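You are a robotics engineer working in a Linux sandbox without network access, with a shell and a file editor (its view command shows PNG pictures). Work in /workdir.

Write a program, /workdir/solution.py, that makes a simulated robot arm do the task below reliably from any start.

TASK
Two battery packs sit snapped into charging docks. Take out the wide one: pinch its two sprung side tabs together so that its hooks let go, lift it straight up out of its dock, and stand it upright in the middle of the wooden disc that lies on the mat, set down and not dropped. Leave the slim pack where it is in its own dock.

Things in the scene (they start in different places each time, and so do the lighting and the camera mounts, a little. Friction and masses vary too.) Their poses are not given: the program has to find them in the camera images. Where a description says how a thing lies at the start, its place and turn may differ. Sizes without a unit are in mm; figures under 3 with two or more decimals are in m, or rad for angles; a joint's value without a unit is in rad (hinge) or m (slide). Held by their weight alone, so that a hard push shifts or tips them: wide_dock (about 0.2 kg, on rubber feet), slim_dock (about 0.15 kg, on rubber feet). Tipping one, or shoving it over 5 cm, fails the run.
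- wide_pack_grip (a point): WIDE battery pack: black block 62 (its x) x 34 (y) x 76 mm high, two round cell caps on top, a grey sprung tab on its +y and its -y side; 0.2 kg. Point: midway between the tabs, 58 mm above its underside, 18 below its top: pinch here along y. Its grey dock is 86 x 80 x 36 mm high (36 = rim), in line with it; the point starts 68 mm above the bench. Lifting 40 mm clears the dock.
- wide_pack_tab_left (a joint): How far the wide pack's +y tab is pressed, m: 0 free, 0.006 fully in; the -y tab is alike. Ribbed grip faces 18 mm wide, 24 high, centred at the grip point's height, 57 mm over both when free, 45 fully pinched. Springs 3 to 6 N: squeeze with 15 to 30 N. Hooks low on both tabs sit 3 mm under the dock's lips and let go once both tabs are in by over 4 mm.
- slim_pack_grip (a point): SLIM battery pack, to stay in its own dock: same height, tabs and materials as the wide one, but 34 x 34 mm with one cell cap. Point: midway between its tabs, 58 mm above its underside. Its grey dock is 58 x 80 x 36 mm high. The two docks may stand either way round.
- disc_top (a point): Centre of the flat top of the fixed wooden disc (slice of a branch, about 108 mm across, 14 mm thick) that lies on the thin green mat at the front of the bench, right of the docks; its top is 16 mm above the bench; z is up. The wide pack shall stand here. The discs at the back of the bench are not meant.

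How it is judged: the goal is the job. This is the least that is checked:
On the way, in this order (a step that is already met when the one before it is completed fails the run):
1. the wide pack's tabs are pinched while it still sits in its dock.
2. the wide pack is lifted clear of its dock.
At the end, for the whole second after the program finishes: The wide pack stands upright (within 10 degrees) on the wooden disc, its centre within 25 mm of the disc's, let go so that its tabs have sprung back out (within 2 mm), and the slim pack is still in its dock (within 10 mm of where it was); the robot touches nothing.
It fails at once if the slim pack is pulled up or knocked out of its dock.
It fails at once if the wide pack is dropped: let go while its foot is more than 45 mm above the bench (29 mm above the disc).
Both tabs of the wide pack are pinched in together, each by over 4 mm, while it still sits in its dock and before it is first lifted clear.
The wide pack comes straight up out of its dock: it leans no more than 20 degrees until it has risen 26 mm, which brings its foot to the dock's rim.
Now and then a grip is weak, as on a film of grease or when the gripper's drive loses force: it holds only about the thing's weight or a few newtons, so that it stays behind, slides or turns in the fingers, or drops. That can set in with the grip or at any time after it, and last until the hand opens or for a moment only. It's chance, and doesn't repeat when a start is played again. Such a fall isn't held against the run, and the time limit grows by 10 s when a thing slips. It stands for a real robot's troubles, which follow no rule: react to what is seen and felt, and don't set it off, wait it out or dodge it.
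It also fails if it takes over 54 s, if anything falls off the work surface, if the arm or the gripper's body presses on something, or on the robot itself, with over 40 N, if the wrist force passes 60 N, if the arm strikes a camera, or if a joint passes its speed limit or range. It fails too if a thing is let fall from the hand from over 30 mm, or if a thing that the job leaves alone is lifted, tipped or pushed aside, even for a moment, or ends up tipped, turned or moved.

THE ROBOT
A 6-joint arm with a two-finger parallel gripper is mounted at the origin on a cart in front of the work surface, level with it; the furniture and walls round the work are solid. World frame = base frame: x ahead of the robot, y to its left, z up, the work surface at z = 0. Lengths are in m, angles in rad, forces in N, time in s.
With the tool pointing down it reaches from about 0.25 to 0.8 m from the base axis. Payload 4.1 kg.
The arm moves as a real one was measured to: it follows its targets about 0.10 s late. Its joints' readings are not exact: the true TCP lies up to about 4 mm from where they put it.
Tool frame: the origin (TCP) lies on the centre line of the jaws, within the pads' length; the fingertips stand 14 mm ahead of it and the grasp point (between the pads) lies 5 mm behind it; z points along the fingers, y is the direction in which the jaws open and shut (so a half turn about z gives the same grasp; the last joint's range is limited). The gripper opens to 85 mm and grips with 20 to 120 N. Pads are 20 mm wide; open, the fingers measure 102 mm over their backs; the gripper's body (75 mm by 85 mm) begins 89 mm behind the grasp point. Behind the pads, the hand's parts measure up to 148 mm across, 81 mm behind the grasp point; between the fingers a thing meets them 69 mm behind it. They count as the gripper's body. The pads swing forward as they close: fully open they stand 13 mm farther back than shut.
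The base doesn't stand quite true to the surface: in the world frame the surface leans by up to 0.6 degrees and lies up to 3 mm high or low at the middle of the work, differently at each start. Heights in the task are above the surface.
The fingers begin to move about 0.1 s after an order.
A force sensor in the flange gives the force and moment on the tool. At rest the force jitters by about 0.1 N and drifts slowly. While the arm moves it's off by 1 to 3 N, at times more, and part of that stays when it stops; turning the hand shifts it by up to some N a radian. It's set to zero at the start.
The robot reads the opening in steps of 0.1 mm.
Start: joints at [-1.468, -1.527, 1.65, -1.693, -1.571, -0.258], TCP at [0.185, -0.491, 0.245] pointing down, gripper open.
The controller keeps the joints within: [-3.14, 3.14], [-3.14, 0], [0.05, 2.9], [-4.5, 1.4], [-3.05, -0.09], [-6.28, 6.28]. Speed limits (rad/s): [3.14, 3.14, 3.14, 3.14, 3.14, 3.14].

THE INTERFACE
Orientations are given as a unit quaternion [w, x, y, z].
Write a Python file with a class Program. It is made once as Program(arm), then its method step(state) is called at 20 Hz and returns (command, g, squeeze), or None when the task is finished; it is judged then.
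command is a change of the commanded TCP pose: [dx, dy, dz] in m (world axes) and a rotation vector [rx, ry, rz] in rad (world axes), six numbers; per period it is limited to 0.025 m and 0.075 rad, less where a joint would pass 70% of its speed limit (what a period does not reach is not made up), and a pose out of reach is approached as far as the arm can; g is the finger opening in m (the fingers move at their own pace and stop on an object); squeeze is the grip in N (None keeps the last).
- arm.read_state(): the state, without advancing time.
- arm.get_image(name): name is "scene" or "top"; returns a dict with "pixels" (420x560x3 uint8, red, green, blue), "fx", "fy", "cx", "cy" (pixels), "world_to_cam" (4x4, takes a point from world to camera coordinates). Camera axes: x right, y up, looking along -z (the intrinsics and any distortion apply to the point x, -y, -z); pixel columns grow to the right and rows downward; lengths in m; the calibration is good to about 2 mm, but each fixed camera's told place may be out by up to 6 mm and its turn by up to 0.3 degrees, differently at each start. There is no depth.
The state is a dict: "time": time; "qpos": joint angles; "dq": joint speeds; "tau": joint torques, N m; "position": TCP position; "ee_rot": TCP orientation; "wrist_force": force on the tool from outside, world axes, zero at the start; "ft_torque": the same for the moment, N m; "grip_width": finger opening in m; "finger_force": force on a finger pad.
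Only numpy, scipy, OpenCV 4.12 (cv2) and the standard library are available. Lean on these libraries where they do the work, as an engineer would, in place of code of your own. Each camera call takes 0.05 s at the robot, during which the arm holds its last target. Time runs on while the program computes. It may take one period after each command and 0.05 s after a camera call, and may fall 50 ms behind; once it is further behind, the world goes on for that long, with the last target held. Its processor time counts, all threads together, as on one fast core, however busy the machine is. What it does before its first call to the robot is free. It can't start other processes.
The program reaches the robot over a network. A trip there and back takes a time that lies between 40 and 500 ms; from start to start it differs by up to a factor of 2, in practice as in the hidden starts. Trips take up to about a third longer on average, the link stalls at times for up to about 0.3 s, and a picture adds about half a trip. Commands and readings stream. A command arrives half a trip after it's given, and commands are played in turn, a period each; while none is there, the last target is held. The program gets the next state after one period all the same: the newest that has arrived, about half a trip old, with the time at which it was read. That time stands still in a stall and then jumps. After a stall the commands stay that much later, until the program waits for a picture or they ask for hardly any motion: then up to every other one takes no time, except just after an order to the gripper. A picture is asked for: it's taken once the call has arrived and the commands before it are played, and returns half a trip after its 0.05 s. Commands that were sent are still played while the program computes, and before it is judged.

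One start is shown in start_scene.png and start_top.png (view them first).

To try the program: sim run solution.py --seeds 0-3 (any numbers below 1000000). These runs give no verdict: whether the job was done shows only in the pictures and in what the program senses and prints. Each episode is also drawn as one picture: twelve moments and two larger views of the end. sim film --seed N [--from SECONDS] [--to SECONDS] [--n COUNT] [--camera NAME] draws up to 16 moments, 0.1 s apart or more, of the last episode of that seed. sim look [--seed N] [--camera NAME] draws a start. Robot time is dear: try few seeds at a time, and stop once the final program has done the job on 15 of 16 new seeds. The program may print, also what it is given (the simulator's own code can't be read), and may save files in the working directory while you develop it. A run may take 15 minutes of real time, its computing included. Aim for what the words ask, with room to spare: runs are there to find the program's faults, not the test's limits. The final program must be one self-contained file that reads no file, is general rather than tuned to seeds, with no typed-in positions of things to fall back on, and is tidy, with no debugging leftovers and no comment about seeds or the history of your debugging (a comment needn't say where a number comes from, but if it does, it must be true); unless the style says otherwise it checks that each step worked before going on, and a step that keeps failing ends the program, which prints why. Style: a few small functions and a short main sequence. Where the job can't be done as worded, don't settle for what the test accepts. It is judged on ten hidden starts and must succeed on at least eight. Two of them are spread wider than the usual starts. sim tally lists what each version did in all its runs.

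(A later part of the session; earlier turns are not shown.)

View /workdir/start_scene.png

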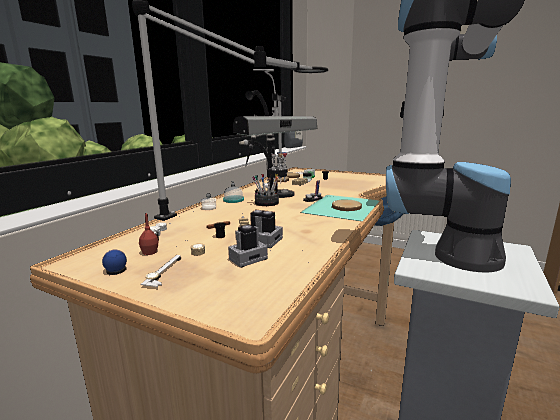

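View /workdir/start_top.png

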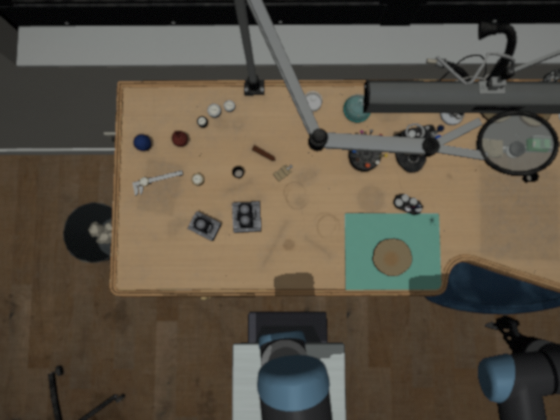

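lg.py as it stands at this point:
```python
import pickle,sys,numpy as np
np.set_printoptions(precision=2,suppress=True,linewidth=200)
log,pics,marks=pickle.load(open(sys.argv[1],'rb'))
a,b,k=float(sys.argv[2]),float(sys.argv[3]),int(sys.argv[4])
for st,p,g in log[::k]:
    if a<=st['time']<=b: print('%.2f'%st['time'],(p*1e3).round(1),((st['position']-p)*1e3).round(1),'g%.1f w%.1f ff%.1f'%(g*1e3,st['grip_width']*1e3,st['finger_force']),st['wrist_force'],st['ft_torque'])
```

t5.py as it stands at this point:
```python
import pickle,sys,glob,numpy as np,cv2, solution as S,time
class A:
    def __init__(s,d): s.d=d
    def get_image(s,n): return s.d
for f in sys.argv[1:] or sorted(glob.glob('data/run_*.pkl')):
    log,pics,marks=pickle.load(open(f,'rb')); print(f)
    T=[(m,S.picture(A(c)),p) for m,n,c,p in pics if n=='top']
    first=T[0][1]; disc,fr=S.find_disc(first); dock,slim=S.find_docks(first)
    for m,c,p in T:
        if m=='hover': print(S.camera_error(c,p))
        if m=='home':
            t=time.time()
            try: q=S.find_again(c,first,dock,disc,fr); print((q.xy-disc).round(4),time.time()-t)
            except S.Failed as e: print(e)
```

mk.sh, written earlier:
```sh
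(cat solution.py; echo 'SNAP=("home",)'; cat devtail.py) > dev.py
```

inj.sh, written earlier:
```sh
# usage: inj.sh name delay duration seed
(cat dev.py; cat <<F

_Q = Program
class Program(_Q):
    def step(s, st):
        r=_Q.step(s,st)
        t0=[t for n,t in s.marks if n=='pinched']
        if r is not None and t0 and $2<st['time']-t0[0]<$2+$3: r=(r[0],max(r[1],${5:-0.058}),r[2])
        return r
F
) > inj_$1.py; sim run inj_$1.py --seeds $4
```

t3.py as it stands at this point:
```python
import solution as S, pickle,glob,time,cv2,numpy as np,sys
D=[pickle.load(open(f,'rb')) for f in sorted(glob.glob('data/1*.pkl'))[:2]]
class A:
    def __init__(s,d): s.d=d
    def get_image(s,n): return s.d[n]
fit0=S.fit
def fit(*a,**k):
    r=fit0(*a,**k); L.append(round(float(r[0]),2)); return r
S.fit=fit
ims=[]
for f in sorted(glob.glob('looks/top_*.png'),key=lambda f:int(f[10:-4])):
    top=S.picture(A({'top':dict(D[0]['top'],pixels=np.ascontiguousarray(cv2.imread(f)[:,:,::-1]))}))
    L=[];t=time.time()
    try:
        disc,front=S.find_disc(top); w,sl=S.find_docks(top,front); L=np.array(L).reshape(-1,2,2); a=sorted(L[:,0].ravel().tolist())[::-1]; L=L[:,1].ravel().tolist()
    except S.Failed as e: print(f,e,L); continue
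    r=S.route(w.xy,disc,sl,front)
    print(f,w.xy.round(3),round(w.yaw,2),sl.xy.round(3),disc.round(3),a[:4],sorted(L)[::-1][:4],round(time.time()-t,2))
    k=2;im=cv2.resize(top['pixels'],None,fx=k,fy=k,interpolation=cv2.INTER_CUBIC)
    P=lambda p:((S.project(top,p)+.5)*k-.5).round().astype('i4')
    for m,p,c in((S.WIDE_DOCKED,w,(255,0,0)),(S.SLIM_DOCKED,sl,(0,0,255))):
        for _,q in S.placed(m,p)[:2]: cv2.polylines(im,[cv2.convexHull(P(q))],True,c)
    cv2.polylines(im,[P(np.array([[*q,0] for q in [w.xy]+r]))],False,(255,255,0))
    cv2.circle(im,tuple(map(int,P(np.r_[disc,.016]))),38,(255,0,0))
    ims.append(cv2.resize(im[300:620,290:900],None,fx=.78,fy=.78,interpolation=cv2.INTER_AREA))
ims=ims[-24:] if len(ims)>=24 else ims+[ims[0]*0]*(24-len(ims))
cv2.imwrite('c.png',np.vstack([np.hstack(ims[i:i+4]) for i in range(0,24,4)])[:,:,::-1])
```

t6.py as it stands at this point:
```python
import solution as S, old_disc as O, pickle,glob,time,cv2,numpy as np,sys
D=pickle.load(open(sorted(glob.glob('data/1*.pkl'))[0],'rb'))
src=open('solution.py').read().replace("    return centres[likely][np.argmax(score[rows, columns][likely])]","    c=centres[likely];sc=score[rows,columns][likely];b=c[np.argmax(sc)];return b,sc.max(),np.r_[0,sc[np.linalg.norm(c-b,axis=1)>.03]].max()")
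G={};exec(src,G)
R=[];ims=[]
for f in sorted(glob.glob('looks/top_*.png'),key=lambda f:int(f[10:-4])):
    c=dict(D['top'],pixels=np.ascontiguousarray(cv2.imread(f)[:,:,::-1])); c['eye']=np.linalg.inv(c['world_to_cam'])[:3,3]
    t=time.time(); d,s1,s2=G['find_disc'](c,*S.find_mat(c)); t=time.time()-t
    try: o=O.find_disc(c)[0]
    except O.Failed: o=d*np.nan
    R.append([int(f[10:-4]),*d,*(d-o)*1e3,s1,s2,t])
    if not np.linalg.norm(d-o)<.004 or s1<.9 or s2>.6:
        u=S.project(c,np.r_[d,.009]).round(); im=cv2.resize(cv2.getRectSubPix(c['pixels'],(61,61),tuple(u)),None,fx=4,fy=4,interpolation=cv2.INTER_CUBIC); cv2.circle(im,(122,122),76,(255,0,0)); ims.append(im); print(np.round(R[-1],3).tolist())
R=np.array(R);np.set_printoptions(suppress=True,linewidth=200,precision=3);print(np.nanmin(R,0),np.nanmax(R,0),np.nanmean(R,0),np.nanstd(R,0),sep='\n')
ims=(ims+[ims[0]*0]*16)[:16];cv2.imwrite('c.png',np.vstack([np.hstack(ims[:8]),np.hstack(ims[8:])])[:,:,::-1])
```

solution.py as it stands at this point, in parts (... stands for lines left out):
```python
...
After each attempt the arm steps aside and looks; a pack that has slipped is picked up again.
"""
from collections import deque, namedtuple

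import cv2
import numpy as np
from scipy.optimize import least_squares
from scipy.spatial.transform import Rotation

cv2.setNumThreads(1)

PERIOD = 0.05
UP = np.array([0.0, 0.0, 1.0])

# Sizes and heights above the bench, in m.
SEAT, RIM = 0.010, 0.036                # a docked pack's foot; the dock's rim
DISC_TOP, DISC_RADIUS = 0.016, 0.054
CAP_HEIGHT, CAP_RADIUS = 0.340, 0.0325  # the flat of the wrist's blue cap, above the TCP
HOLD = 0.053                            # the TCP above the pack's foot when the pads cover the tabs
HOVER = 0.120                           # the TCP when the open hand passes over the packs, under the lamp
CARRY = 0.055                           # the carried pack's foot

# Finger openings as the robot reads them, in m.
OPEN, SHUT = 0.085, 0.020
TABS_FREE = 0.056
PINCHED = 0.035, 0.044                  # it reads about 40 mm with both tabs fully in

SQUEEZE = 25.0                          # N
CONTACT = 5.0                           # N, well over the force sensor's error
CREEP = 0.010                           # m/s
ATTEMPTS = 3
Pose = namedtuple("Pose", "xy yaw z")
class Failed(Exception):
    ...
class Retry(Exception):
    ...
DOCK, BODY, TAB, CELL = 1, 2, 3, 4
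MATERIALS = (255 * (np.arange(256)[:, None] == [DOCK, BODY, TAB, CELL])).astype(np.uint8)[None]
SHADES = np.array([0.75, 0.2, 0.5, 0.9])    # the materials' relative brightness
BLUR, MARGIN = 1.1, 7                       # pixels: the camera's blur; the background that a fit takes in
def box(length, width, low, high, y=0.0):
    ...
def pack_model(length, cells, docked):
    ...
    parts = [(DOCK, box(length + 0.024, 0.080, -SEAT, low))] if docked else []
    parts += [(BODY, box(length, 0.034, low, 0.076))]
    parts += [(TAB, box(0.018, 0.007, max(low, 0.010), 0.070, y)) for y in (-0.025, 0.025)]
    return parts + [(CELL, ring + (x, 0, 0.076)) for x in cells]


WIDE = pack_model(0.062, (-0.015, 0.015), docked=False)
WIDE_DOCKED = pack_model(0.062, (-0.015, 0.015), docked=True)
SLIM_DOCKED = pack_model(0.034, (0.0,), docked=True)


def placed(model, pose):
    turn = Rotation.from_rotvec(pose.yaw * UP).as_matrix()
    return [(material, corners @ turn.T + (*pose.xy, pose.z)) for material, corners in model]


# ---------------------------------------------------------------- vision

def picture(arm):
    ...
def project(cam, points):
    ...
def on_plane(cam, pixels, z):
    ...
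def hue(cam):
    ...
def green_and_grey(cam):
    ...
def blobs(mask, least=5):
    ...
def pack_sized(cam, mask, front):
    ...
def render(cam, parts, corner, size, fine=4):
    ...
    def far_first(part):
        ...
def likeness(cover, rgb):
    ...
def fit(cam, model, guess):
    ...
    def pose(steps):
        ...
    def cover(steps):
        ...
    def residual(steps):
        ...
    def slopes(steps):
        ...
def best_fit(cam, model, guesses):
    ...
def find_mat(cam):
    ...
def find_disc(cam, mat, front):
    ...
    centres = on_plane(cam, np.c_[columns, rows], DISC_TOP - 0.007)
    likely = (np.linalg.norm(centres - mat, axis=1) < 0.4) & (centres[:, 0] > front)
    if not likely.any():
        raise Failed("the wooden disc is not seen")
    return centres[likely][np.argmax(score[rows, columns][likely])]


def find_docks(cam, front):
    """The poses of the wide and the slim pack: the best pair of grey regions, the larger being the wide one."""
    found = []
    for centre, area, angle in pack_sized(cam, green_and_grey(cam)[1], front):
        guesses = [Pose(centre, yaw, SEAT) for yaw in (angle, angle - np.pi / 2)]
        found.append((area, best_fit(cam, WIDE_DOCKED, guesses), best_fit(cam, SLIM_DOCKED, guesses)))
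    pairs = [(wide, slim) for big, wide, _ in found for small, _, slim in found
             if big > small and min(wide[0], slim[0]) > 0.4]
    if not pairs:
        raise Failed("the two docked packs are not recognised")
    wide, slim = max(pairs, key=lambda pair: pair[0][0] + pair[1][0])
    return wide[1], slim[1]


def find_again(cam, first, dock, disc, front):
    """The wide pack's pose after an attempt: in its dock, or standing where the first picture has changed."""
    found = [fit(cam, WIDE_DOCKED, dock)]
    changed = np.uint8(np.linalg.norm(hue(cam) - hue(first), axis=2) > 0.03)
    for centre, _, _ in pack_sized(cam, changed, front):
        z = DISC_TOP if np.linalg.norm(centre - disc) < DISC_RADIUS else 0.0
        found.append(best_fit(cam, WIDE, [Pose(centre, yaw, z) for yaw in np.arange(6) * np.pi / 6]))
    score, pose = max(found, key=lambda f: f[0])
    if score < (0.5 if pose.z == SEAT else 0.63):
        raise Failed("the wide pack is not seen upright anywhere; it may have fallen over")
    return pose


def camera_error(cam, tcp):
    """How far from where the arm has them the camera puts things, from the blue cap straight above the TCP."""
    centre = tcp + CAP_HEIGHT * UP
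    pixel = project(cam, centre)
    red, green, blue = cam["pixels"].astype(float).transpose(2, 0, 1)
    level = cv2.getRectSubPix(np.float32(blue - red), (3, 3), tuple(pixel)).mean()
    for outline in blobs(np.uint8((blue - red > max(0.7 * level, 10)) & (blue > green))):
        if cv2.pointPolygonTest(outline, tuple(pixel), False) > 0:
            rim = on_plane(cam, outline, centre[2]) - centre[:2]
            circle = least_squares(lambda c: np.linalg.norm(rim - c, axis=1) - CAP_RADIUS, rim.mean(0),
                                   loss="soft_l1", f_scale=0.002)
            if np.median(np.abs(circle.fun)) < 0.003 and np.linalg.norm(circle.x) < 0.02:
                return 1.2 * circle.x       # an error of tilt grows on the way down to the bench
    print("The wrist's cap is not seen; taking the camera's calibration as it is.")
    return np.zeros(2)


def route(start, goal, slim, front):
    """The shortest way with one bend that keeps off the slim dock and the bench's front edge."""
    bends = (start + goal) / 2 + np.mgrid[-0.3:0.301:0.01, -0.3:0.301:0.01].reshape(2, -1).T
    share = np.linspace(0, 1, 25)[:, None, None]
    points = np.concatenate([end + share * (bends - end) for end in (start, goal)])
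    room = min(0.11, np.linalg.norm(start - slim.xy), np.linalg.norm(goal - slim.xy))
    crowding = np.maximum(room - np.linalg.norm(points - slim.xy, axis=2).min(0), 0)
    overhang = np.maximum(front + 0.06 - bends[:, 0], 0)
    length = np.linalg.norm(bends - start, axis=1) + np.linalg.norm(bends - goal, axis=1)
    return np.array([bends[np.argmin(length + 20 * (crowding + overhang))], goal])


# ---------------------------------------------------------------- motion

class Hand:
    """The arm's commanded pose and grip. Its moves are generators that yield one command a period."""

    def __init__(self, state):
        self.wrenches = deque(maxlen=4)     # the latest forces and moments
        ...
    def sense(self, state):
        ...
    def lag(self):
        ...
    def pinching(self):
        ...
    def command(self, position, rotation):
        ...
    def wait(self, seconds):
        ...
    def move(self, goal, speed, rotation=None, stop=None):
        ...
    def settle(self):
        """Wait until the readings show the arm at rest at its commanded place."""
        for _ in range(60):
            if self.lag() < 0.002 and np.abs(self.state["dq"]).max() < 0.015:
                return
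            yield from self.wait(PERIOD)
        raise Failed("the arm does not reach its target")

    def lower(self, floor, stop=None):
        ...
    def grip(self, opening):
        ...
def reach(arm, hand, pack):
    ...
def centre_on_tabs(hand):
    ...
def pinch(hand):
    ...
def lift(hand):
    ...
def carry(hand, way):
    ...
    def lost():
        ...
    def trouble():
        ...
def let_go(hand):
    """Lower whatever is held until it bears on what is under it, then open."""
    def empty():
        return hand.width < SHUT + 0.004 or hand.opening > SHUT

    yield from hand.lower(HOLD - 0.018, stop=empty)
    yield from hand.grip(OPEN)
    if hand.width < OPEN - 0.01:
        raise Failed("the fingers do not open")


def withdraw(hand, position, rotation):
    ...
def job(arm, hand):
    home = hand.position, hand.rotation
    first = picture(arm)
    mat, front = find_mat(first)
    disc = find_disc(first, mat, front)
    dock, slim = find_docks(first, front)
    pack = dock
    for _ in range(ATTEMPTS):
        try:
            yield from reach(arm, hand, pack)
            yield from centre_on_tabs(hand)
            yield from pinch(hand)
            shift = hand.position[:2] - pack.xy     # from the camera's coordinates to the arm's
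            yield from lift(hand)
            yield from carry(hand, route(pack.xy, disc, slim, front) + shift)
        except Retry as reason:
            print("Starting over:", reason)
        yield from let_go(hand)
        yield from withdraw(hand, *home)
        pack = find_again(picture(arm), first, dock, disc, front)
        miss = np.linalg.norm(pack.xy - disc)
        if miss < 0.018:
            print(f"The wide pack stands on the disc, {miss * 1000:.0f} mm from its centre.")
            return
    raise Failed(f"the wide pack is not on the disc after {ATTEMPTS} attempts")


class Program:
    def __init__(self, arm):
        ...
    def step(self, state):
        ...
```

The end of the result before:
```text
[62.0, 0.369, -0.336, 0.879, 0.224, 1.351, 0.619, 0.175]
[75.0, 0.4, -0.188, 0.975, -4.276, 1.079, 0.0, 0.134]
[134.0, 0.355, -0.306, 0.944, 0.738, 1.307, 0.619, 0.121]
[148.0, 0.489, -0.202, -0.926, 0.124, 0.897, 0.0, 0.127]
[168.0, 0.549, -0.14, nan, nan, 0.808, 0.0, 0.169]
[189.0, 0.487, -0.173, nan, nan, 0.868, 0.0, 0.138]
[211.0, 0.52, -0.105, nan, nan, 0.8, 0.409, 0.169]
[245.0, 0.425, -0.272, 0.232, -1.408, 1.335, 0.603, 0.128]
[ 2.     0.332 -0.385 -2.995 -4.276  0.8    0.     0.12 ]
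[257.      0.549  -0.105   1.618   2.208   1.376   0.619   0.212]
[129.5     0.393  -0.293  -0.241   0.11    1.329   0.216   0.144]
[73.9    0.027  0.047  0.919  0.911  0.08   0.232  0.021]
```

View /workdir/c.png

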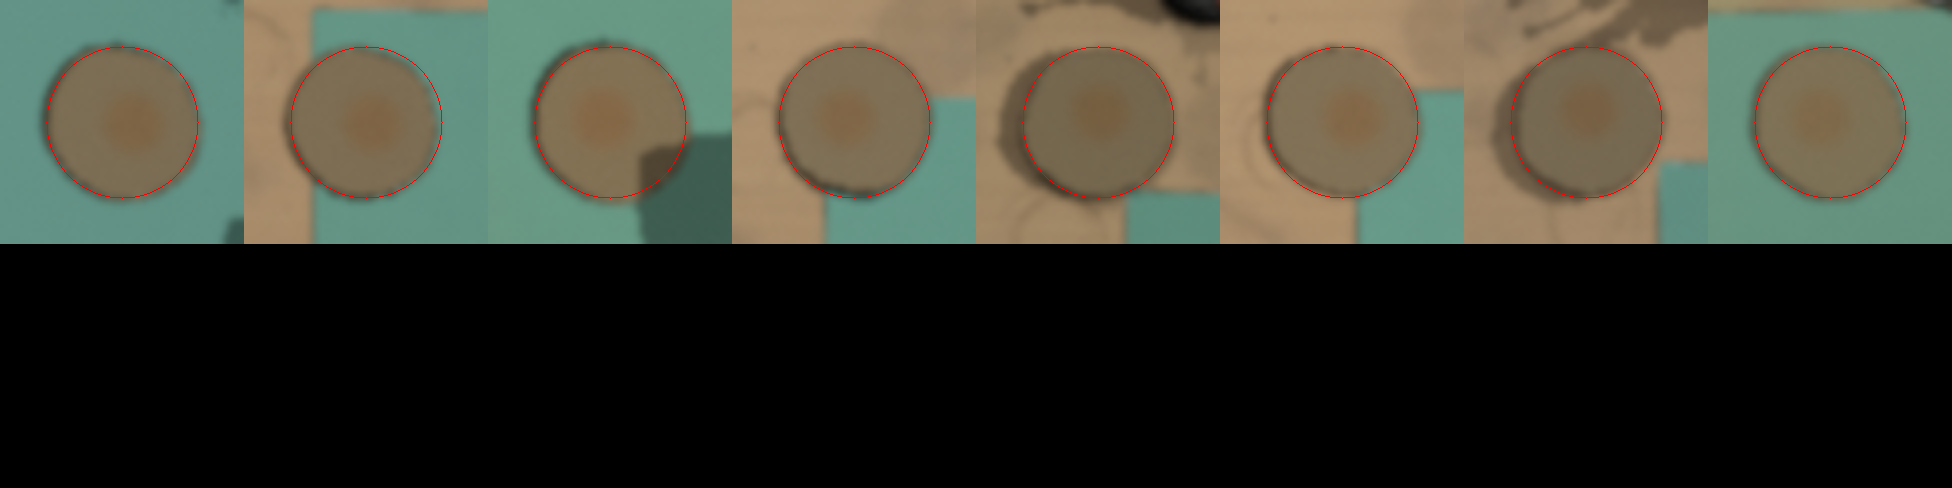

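```bash
cd /workdir; python3 - <<'E'
s=open('solution.py').read()
s=s.replace('''    def empty():
        return hand.width < SHUT + 0.004 or hand.opening > SHUT

    yield from hand.lower(HOLD - 0.018, stop=empty)
''','''    def empty():
        return hand.width < SHUT + 0.004

    if hand.opening == SHUT and not empty():
        yield from hand.lower(HOLD - 0.018, stop=empty)
''').replace("self.lag() < 0.002 and","self.lag() < 0.003 and")
open('solution.py','w').write(s)
E
sh mk.sh; sim run dev.py --seeds 168 & sh inj.sh e 1.1 0.3 7 & sh inj.sh c 2.5 0.4 5 & wait
sed -i 's/disc,front=S.find_disc(top)/mat,front=S.find_mat(top); disc=S.find_disc(top,mat,front)/' t3.py
```

```text
seed 7: ran (27.2 s, 0.91 s of it while the program computed)
  peaks (forces smoothed over 0.04 s; joint_speed as a share of its limit): {'wrist_N': 22.2, 'joint_speed': 0.31}
  printed:
    data/r2_217438220.pkl
    The pack snags; carrying it higher.
    The wide pack stands on the disc, 4 mm from its centre.
    [('reach', 0.0), ('centr', 7.8), ('pinch', 10.1), ('lift', 10.8), ('carry', 12.3), ('let_g', 18.1), ('withd', 23.2)]
seed 168: ran (27.07 s, 0.85 s of it while the program computed)
  peaks (forces smoothed over 0.04 s; joint_speed as a share of its limit): {'wrist_N': 19.98, 'joint_speed': 0.28}
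  printed:
    data/r2_217438423.pkl
    The wide pack stands on the disc, 3 mm from its centre.
    [('reach', 0.0), ('centr', 8.3), ('pinch', 10.2), ('lift', 10.9), ('carry', 12.4), ('let_g', 16.9), ('withd', 22.4)]
seed 168 drawn, picture: /workdir/pics/film_17_168.png
1 run
seed 7 drawn, picture: /workdir/pics/film_19_7.png
1 run
seed 5: stopped at 54.00 s: out of time (54.0 s, 0.99 s of it while the program computed)
  peaks (forces smoothed over 0.04 s; joint_speed as a share of its limit): {'wrist_N': 20.4, 'joint_speed': 0.28}
  printed:
    data/r2_217438246.pkl
    Starting over: the pack slipped out
    The tabs are not pinched: the opening is 59 mm.
    The tabs are not pinched: the opening is 59 mm.
    The tabs are not pinched: the opening is 59 mm.
    Starting over: the tabs do not go in
    The tabs are not pinched: the opening is 59 mm.
    The tabs are not pinched: the opening is 59 mm.
    The tabs are not pinched: the opening is 59 mm.
    Starting over: the tabs do not go in
    Giving up: the wide pack is not on the disc after 3 attempts
    [('reach', 0.0), ('centr', 8.0), ('pinch', 10.3), ('lift', 11.0), ('carry', 12.5), ('let_g', 14.3), ('withd', 15.6), ('reach', 18.4), ('centr', 26.0), ('pinch', 28.0), ('let_g', 31.9), ('withd', 32.5), ('reach', 36.1), ('centr', 43.6), ('pinch', 45.6), ('let_g', 49.5), ('withd', 50.1)]
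seed 5 drawn, picture: /workdir/pics/film_18_5.png
1 run
```

```bash
cd /workdir; python3 lg.py data/r2_217438220.pkl 11.5 15.5 2; python3 - <<'E'
import pickle,numpy as np,cv2,solution as S
log,pics,marks=pickle.load(open('data/r2_217438246.pkl','rb'))
P=lambda c:dict(c,eye=np.linalg.inv(c['world_to_cam'])[:3,3])
first=P(pics[0][2]); c=P([p for p in pics if p[0]=='withdraw'][0][2])
mat,fr=S.find_mat(first);disc=S.find_disc(first,mat,fr);dock,_=S.find_docks(first,fr)
f0=S.fit
def f(*a): r=f0(*a);print(r);return r
S.fit=f
q=S.find_again(c,first,dock,disc,fr)
u=S.project(c,np.r_[q.xy,.04]).round(); im=cv2.resize(cv2.getRectSubPix(c['pixels'],(80,80),tuple(u+.5)),None,fx=7,fy=7,interpolation=cv2.INTER_CUBIC)
cv2.imwrite('c.png',im[:,:,::-1])
E
```

View /workdir/c.png

View /workdir/pics/film_17_168.png

```text
11.72 [462.8 163.1 106.5] [ -0.2  -0.  -18.2] g20.0 w39.4 ff25.7 [-2.7   0.65 -2.99] [0.04 0.04 0.01]
11.82 [462.8 163.1 108. ] [ -0.2  -0.  -16.1] g20.0 w39.4 ff25.7 [-2.63  0.92 -2.91] [0.04 0.05 0.03]
11.93 [462.8 163.1 108. ] [ -0.1  -0.  -11.4] g20.0 w39.4 ff25.7 [-2.11  1.   -1.96] [0.03 0.03 0.04]
12.03 [462.8 163.1 108. ] [-0.1 -0.  -6.6] g20.0 w39.4 ff25.7 [-2.53  1.41 -1.95] [0.02 0.04 0.02]
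12.12 [462.8 163.1 108. ] [-0.   0.  -2.3] g20.0 w39.4 ff25.7 [-2.36  1.24 -1.34] [0.03 0.03 0.03]
12.22 [462.8 163.1 108. ] [-0.   0.  -0.4] g20.0 w39.4 ff25.7 [-2.39  1.18 -1.89] [0.03 0.03 0.04]
12.32 [462.8 163.1 108. ] [-0.1  0.  -0.1] g20.0 w49.1 ff4.0 [-2.42  1.11 -1.71] [0.03 0.06 0.03]
12.43 [462.7 162.6 108. ] [ 0.   0.5 -0. ] g20.0 w58.0 ff0.0 [-2.43  1.02 -0.53] [0.04 0.05 0.03]
12.53 [462.6 160.8 108. ] [0.2 2.3 0. ] g20.0 w55.6 ff1.4 [-2.48  4.22  1.76] [0.82 0.05 0.03]
12.62 [462.4 159.  108. ] [0.5 4.1 0.2] g20.0 w41.0 ff10.4 [-2.02 -0.09 -2.64] [-0.42 -0.02  0.05]
12.72 [462.2 157.2 108. ] [ 0.4  5.8 -0.1] g20.0 w36.4 ff27.2 [-2.31  1.88 -1.43] [0.08 0.03 0.03]
12.82 [462.1 155.4 108. ] [ 0.5  6.5 -0.1] g20.0 w36.4 ff27.2 [-2.51  1.71 -1.6 ] [0.05 0.01 0.01]
12.93 [461.9 153.6 108. ] [ 0.5  6.6 -0.1] g20.0 w36.4 ff27.2 [-2.77  1.83 -1.55] [0.06 0.02 0.04]
13.03 [461.9 152.8 108. ] [ 0.4  5.6 -0.1] g20.0 w36.4 ff27.2 [-2.56  2.71 -1.46] [0.4  0.01 0.05]
13.12 [461.7 151.4 108.3] [ 0.3  5.2 -0.5] g20.0 w36.4 ff27.2 [-2.76  2.48 -1.52] [0.38 0.02 0.02]
13.22 [461.7 151.4 111.7] [ 0.2  3.4 -3.8] g20.0 w36.4 ff27.2 [-2.8   2.33 -2.  ] [ 0.35 -0.01  0.04]
13.32 [461.7 151.4 116.6] [ 0.1  2.  -8.7] g20.0 w36.4 ff27.2 [-2.04  2.08 -2.09] [0.34 0.01 0.03]
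13.43 [461.7 151.4 121.4] [ -0.1   0.6 -13.5] g20.0 w36.4 ff27.2 [-2.64  2.14 -2.04] [0.3  0.02 0.04]
13.53 [461.7 151.4 126.3] [ -0.2   0.1 -16.9] g20.0 w36.4 ff27.2 [-2.68  2.05 -2.69] [ 0.35 -0.01  0.04]
13.62 [461.7 151.4 129.7] [ -0.2   0.1 -16.2] g20.0 w36.4 ff27.2 [-2.51  2.04 -2.36] [0.23 0.03 0.04]
13.72 [461.7 151.4 130. ] [ -0.1   0.  -11.7] g20.0 w36.4 ff27.2 [-3.09  1.12 -2.75] [0.1  0.05 0.04]
13.82 [461.7 151.4 130. ] [-0.1 -0.  -6.8] g20.0 w36.4 ff27.2 [-2.69  1.21 -2.01] [0.04 0.03 0.04]
13.93 [461.7 151.4 130. ] [-0.  -0.  -2.4] g20.0 w36.4 ff27.2 [-2.7   0.86 -2.49] [0.03 0.06 0.04]
14.03 [461.7 151.4 130. ] [ 0.   0.  -0.4] g20.0 w36.4 ff27.2 [-2.55  1.66 -2.03] [0.04 0.03 0.04]
14.12 [461.7 151.1 130. ] [-0.   0.3 -0.1] g20.0 w36.4 ff27.2 [-2.43  1.43 -2.14] [0.03 0.04 0.03]
14.22 [461.3 146.8 130. ] [ 0.3  4.6 -0.1] g20.0 w36.4 ff27.2 [-2.69  1.24 -2.28] [0.02 0.04 0.03]
14.32 [460.4 136.7 130. ] [ 1.1 14.2 -0.1] g20.0 w36.4 ff27.2 [-2.76  1.52 -2.07] [0.1  0.02 0.02]
14.43 [459.4 124.9 130. ] [ 1.8 22.  -0.1] g20.0 w36.4 ff27.2 [-2.45  2.49 -2.15] [0.17 0.03 0.04]
14.53 [458.4 113.1 130. ] [ 2.1 24.6 -0.1] g20.0 w36.4 ff27.2 [-2.86  2.51 -2.65] [0.1  0.02 0.05]
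14.62 [457.4 101.3 130. ] [ 2.1 25.  -0.1] g20.0 w36.4 ff27.2 [-2.66  1.93 -2.44] [0.06 0.05 0.04]
14.72 [456.3  89.5 130. ] [ 2.1 25.  -0.1] g20.0 w36.4 ff27.2 [-2.9   1.53 -1.38] [0.04 0.03 0.04]
14.82 [455.3  77.7 130. ] [ 2.1 25.  -0.1] g20.0 w36.4 ff27.2 [-2.29  1.94 -1.4 ] [0.04 0.03 0.03]
14.93 [454.3  65.9 130. ] [ 2.1 25.  -0.1] g20.0 w36.4 ff27.2 [-2.95  2.41 -0.15] [0.04 0.01 0.04]
15.03 [453.2  54.1 130. ] [ 2.1 25.  -0.1] g20.0 w36.4 ff27.2 [-2.8   1.74 -1.73] [0.04 0.05 0.04]
15.12 [452.2  42.3 130. ] [ 2.1 25.  -0.1] g20.0 w36.4 ff27.2 [-2.12  1.62 -1.32] [0.03 0.04 0.02]
15.22 [451.2  30.6 130. ] [ 2.3 26.  -0.1] g20.0 w36.4 ff27.2 [-1.86  1.72 -1.48] [0.04 0.03 0.05]
15.32 [450.1  18.8 130. ] [ 2.1 25.  -0.1] g20.0 w36.4 ff27.2 [-1.99  0.81 -1.32] [-0.01  0.05  0.05]
15.43 [449.1   7.  130. ] [ 2.3 26.5 -0.1] g20.0 w36.4 ff27.2 [-2.74  2.38 -1.91] [0.09 0.05 0.03]
(np.float64(0.14709169020053514), Pose(xy=array([0.53947307, 0.1348047 ]), yaw=np.float64(-0.44519993741991515), z=0.01))
(np.float64(0.6193160020946724), Pose(xy=array([0.48818526, 0.00525271]), yaw=np.float64(0.9728918124564641), z=0.0))
(np.float64(0.6721755520970403), Pose(xy=array([0.48867132, 0.00574516]), yaw=np.float64(1.075092432736645), z=0.0))
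(np.float64(0.670742379472561), Pose(xy=array([0.48929889, 0.0065181 ]), yaw=np.float64(1.1161370269825026), z=0.0))
(np.float64(0.6753201174145107), Pose(xy=array([0.48881763, 0.00590169]), yaw=np.float64(1.1192318749714376), z=0.0))
(np.float64(0.6667585074374763), Pose(xy=array([0.48870268, 0.00545452]), yaw=np.float64(1.167535275246936), z=0.0))
(np.float64(-0.277312446411919), Pose(xy=array([0.48887911, 0.00720691]), yaw=np.float64(-0.5089900410365731), z=0.0))
```

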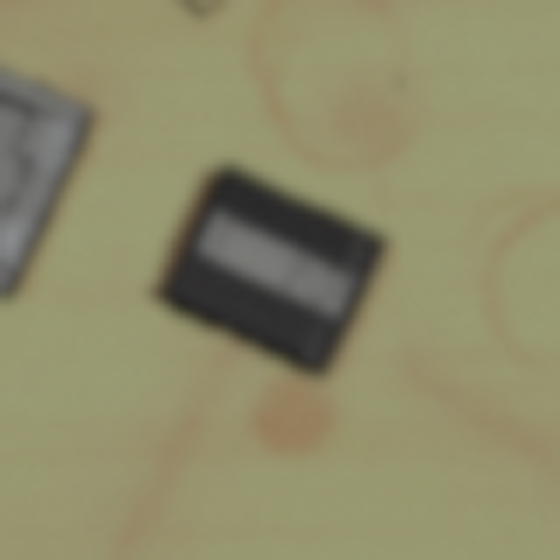

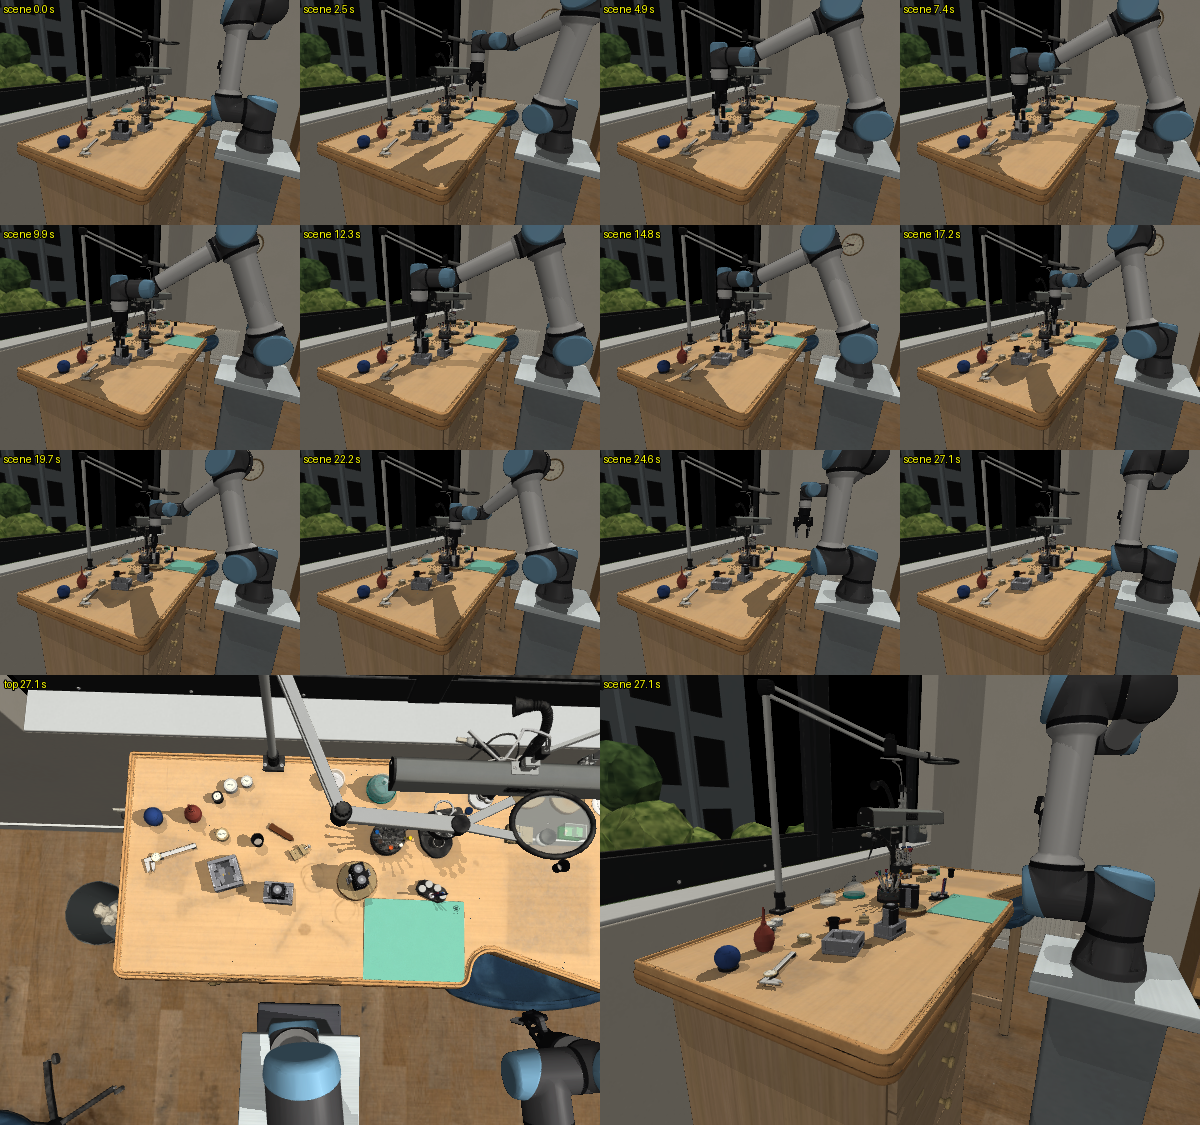

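```bash
cd /workdir; python3 - <<'E'
s=open('solution.py').read()
s=s.replace('''docked=True)


def placed''','''docked=True)
WIDE_FALLEN = [(BODY, box(0.062, 0.076, 0.011, 0.045)), (CELL, box(0.018, 0.062, 0.050, 0.057))]  # a tab shows, pale


def placed''')
a=s.index('    found = [fit(cam, WIDE_DOCKED, dock)]'); b=s.index('def camera_error')
s=s[:a]+'''    found = [fit(cam, WIDE_DOCKED, dock)]
    changed = np.uint8(np.linalg.norm(hue(cam) - hue(first), axis=2) > 0.03)
    for centre, _, _ in pack_sized(cam, changed, front):
        z = DISC_TOP if np.linalg.norm(centre - disc) < DISC_RADIUS else 0.0
        guesses = [Pose(centre, yaw, z) for yaw in np.arange(4) * np.pi / 4]
        standing = best_fit(cam, WIDE, guesses)
        if standing[0] > best_fit(cam, WIDE_FALLEN, guesses)[0]:
            found.append(standing)
    score, pose = max(found, key=lambda f: f[0])
    if score < 0.5:
        raise Failed("the wide pack is not seen upright anywhere; it has probably fallen over")
    return pose


'''+s[b:]
open('solution.py','w').write(s)
E
cat > t5.py <<'E'
import pickle,sys,glob,numpy as np,cv2, solution as S,time
P=lambda c:dict(c,eye=np.linalg.inv(c['world_to_cam'])[:3,3])
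b0=S.best_fit
def b(*a): r=b0(*a);L.append(round(float(r[0]),2));return r
S.best_fit=b
for f in sys.argv[1:] or sorted(glob.glob('data/r*.pkl')):
    log,pics,marks=pickle.load(open(f,'rb')); L=[]
    T=[(m,P(c),p) for m,n,c,p in pics if n=='top']
    first=T[0][1]; mat,fr=S.find_mat(first);disc=S.find_disc(first,mat,fr); dock,slim=S.find_docks(first,fr)
    for i,(m,c,p) in enumerate(T):
        if m in('home','withdraw') and T[i-1][0]!=m:
            t=time.time();L=[]
            try: q=S.find_again(c,first,dock,disc,fr); print(f,L,round(float(S.fit(c,S.WIDE_DOCKED,dock)[0]),2),(q.xy-disc).round(3),q.z,round(q.yaw-dock.yaw,2),round(time.time()-t,2))
            except S.Failed as e: print(f,L,e)
E
OMP_NUM_THREADS=1 python3 t5.py; mkdir -p looks_old; mv looks/* looks_old/; for s in $(seq 258 557); do f=$(sim look --seed $s --camera top | sed 's/picture: //'); mv $f looks/top_$s.png; done
OMP_NUM_THREADS=1 python3 t3.py > t3.out; grep -v '\] \[' t3.out; python3 - <<'E'
import re,numpy as np
R=[]
for l in open('t3.out'):
    b=[np.array(x.replace(',',' ').split(),float) for x in re.findall(r'\[(.*?)\]',l)]
    if len(b)==5: R.append([int(l[10:l.index('.png')]),*b[0],*b[1],*b[2],b[3][0],b[3][1],b[4][0],b[4][1],float(l.split()[-1]),np.linalg.norm(b[0]-b[1]),np.linalg.norm(b[0]-b[2]),np.linalg.norm(b[1]-b[2]),float(l.split('] ')[1].split()[0])])
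R=np.array(R);np.set_printoptions(suppress=True,linewidth=200,precision=3);print(len(R),R.min(0),R.max(0),sep='\n');print(R[np.argsort(R[:,7]-R[:,8])[:4]]);print(R[(R[:,1]>.55)&(R[:,2]<.06)|(R[:,5]>.48)|(R[:,13]<.13)|(R[:,14]<.15)|(abs(R[:,15])>.85)])
E
OMP_NUM_THREADS=1 python3 t6.py | tail -20
```

View /workdir/c.png

```text
data/r2_217438220.pkl [0.8, 0.37] 0.33 [0.003 0.003] 0.016 -0.01 0.39
data/r2_217438246.pkl [0.68, 0.92] the wide pack is not seen upright anywhere; it has probably fallen over
data/r2_217438246.pkl [0.68, 0.91] the wide pack is not seen upright anywhere; it has probably fallen over
data/r2_217438246.pkl [0.68, 0.91] the wide pack is not seen upright anywhere; it has probably fallen over
data/r2_217438423.pkl [0.84, 0.13] 0.44 [0.002 0.002] 0.016 -0.01 0.35
data/run_215716906.pkl [0.86, 0.19] 0.36 [0.002 0.   ] 0.016 0.0 0.44
data/run_215720557.pkl [0.88, 0.32] -0.15 [0.    0.002] 0.016 -0.02 0.54
data/run_215724738.pkl [0.88, 0.23] -0.08 [-0.001  0.001] 0.016 -0.01 0.54
data/run_216007438.pkl [0.88, 0.46] 0.36 [0.002 0.003] 0.016 -0.01 0.49
data/run_216010911.pkl [0.79, 0.22] 0.14 [0.002 0.005] 0.016 -0.03 0.37
data/run_216014507.pkl [0.87, 0.21] 0.22 [0.001 0.002] 0.016 -0.02 0.51
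data/run_216014592.pkl [0.77, 0.29] 0.07 [0.006 0.001] 0.016 -0.02 0.37
data/run_216038037.pkl [0.82, 0.36] 0.31 [0.004 0.002] 0.016 0.0 0.56
data/run_216042646.pkl [0.85, 0.4] 0.09 [0.001 0.003] 0.016 -0.02 0.72
data/run_216133417.pkl [] 0.88 [0.03  0.392] 0.01 -0.0 0.1
data/run_216133417.pkl [0.88, 0.48] 0.35 [0.001 0.003] 0.016 -0.01 0.7
data/run_216187358.pkl [0.93, 0.07] 0.22 [-0.032  0.298] 0.0 -0.0 0.53
data/run_216187358.pkl [0.87, 0.21] 0.22 [0. 0.] 0.016 -0.01 0.59
data/run_216259148.pkl [0.87, 0.19] 0.07 [0.043 0.409] 0.0 -0.03 0.52
data/run_216259148.pkl [0.77, 0.3] 0.08 [0.005 0.001] 0.016 -0.05 0.54
300
[258.      0.35   -0.089   0.351  -0.069   0.341  -0.471   0.56    0.12    0.64    0.37    0.46    0.112   0.161   0.153  -0.89 ]
[557.      0.625   0.355   0.642   0.303   0.522  -0.135   0.92    0.49    0.92    0.63    1.42    0.355   0.705   0.656   0.97 ]
[[461.      0.48   -0.009   0.502   0.215   0.392  -0.319   0.56    0.4     0.84    0.54    0.65    0.225   0.322   0.545  -0.48 ]
 [538.      0.501   0.355   0.42    0.05    0.387  -0.293   0.57    0.33    0.72    0.4     0.63    0.316   0.658   0.345  -0.48 ]
 [513.      0.496   0.069   0.485   0.232   0.429  -0.358   0.68    0.4     0.71    0.43    0.57    0.163   0.432   0.593   0.24 ]
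 [487.      0.472  -0.085   0.469   0.183   0.382  -0.265   0.71    0.42    0.91    0.57    0.57    0.268   0.201   0.456  -0.52 ]]
[[283.      0.497  -0.083   0.473   0.216   0.393  -0.268   0.88    0.21    0.9     0.61    0.58    0.3     0.212   0.491  -0.89 ]
 [295.      0.422   0.139   0.481   0.258   0.363  -0.338   0.9     0.18    0.89    0.56    0.77    0.133   0.481   0.608   0.89 ]
 [301.      0.564   0.037   0.486   0.187   0.409  -0.36    0.79    0.29    0.69    0.58    0.84    0.169   0.426   0.552   0.7  ]
 [327.      0.456   0.278   0.454   0.057   0.522  -0.157   0.86    0.23    0.84    0.48    0.53    0.221   0.44    0.225  -0.45 ]
 [360.      0.551  -0.006   0.521   0.232   0.412  -0.358   0.8     0.22    0.78    0.51    0.94    0.24    0.378   0.6    -0.23 ]
 [376.      0.46    0.168   0.477   0.026   0.408  -0.26    0.61    0.21    0.77    0.39    0.67    0.143   0.431   0.294  -0.87 ]
 [401.      0.454   0.326   0.529   0.059   0.408  -0.237   0.73    0.25    0.83    0.41    0.83    0.277   0.565   0.32    0.86 ]
 [423.      0.37    0.277   0.477   0.019   0.516  -0.203   0.81    0.26    0.79    0.45    1.42    0.279   0.502   0.225   0.21 ]
 [429.      0.564  -0.006   0.49    0.149   0.383  -0.342   0.86    0.23    0.89    0.54    0.54    0.172   0.382   0.503   0.07 ]
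 [471.      0.568   0.156   0.438   0.234   0.393  -0.294   0.85    0.21    0.86    0.53    0.55    0.152   0.483   0.53    0.92 ]
 [505.      0.515   0.176   0.502   0.303   0.422  -0.237   0.82    0.23    0.74    0.52    0.6     0.128   0.423   0.546   0.97 ]
 [515.      0.438   0.031   0.497   0.183   0.493  -0.471   0.88    0.22    0.9     0.57    0.54    0.163   0.505   0.654   0.4  ]]
[276.0, 0.456, -0.143, -0.948, -1.712, 0.856, 0.422, 0.121]
[288.0, 0.47, -0.184, -1.086, 0.661, 0.872, 0.0, 0.114]
[326.0, 0.445, -0.135, nan, nan, 0.886, 0.0, 0.141]
[327.0, 0.522, -0.157, nan, nan, 0.737, 0.428, 0.137]
[342.0, 0.479, -0.442, -1.802, 0.164, 0.805, 0.0, 0.133]
[423.0, 0.516, -0.203, nan, nan, 1.032, 0.426, 0.123]
[515.0, 0.493, -0.471, nan, nan, 0.934, 0.402, 0.143]
[258.      0.341  -0.471  -2.282  -3.147   0.737   0.      0.108]
[557.      0.522  -0.135   1.754   2.045   1.384   0.59    0.168]
[407.5     0.393  -0.297  -0.386   0.119   1.323   0.231   0.128]
[86.602  0.028  0.047  0.884  0.892  0.098  0.229  0.014]
```

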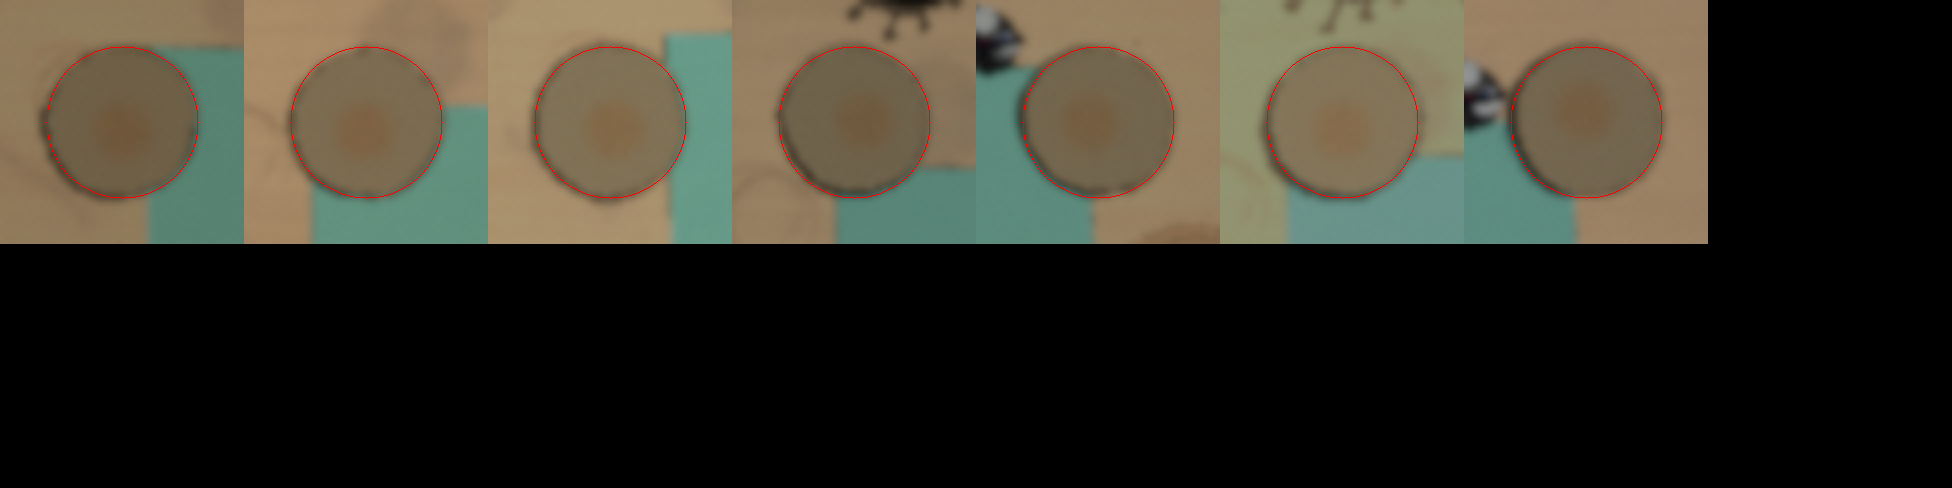

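```bash
cd /workdir; python3 - <<'E'
s=open('solution.py').read()
a=s.index('def route('); b=s.index('# ---------------------------------------------------------------- motion')
s=s[:a]+'''def find_obstacles(cam, dock):
    """Points on the outlines of everything grey or black but the wide dock: the slim dock and the clutter."""
    points = on_plane(cam, np.vstack(blobs(green_and_grey(cam)[1], 3)), RIM)
    return KDTree(points[np.linalg.norm(points - dock.xy, axis=1) > 0.075])


def route(start, goal, obstacles, front):
    """The shortest way with one bend that keeps off the obstacles and the bench's front edge."""
    bends = (start + goal) / 2 + np.mgrid[-0.3:0.301:0.015, -0.3:0.301:0.015].reshape(2, -1).T
    share = np.linspace(0, 1, 25)[:, None, None]
    cost = 20 * np.maximum(front + 0.06 - bends[:, 0], 0)
    for end in start, goal:
        room = obstacles.query(end + share * (bends - end), distance_upper_bound=ROOM)[0]
        crowding = np.mean(np.maximum(ROOM - room, 0) ** 2, axis=0)
        cost += np.linalg.norm(bends - end, axis=1) * (1 + 2e4 * crowding)
    return np.array([bends[np.argmin(cost)], goal])


'''+s[b:]
s=s.replace("from scipy.spatial.transform","from scipy.spatial import KDTree\nfrom scipy.spatial.transform")
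s=s.replace("# the carried pack's foot\n","# the carried pack's foot\nROOM = 0.065                            # wanted between the carried pack's centre and an obstacle\n")
s=s.replace('''    dock, slim = find_docks(first, front)
    pack = dock
    for _ in range(ATTEMPTS):
''','''    pack = dock = find_wide_dock(first, front)
    obstacles = find_obstacles(first, dock)
    for _ in range(ATTEMPTS):
        way = route(pack.xy, disc, obstacles, front)
''').replace("route(pack.xy, disc, slim, front) + shift","way + shift")
s=s.replace('''def find_docks(cam, front):
    """The poses of the wide and the slim pack: the best pair of grey regions, the larger being the wide one."""''','''def find_wide_dock(cam, front):
    """The docked wide pack's pose: the larger of the two grey regions that best fit the two docked packs."""''').replace('''    wide, slim = max(pairs, key=lambda pair: pair[0][0] + pair[1][0])
    return wide[1], slim[1]
''','''    (_, pose), _ = max(pairs, key=lambda pair: pair[0][0] + pair[1][0])
    return pose
''')
open('solution.py','w').write(s)
E
cat > t7.py <<'E'
import solution as S, pickle,glob,time,cv2,numpy as np,sys
D=pickle.load(open(sorted(glob.glob('data/1*.pkl'))[0],'rb'))
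R=[]
for f in glob.glob('looks*/top_*.png'):
    c=dict(D['top'],pixels=np.ascontiguousarray(cv2.imread(f)[:,:,::-1])); c['eye']=np.linalg.inv(c['world_to_cam'])[:3,3]
    mat,fr=S.find_mat(c);d=S.find_disc(c,mat,fr);w=S.find_wide_dock(c,fr);t=time.time();ob=S.find_obstacles(c,w);r=np.vstack([w.xy,S.route(w.xy,d,ob,fr)]);t=time.time()-t
    pts=np.vstack([np.linspace(r[0],r[1]),np.linspace(r[1],r[2])]);cl=ob.query(pts)[0].min();ex=np.linalg.norm(np.diff(r,axis=0),axis=1).sum()-np.linalg.norm(r[0]-r[2])
    im=c['pixels'].copy();cv2.polylines(im,[S.project(c,np.c_[r,[.03]*3]).round().astype('i4')],False,(255,255,0))
    for u in S.project(c,np.c_[ob.data,[.036]*len(ob.data)]).round().astype(int): im[u[1],u[0]]=(255,0,0)
    im=im[130:310,140:480].copy();cv2.putText(im,'%s %.0f %.0f'%(f.split('_')[-1][:-4],cl*1e3,ex*1e3),(2,175),0,.5,(255,255,255))
    R.append((cl,ex,-r[1,0],t,im))
print(np.array([r[:4] for r in R]).min(0),np.array([r[:4] for r in R]).max(0))
ims=[r[4] for k in (lambda r:r[0],lambda r:-r[1],lambda r:r[2]) for r in sorted(R,key=k)[:10]]
cv2.imwrite('c.png',np.vstack([np.hstack(ims[i:i+5]) for i in range(0,30,5)])[:,:,::-1])
E
OMP_NUM_THREADS=1 python3 t7.py
```

View /workdir/c.png

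```text
[ 3.05031334e-02 -1.11022302e-16 -7.11010416e-01  2.92861462e-02] [ 0.17668848  0.20638843 -0.31901852  0.06503844]
```

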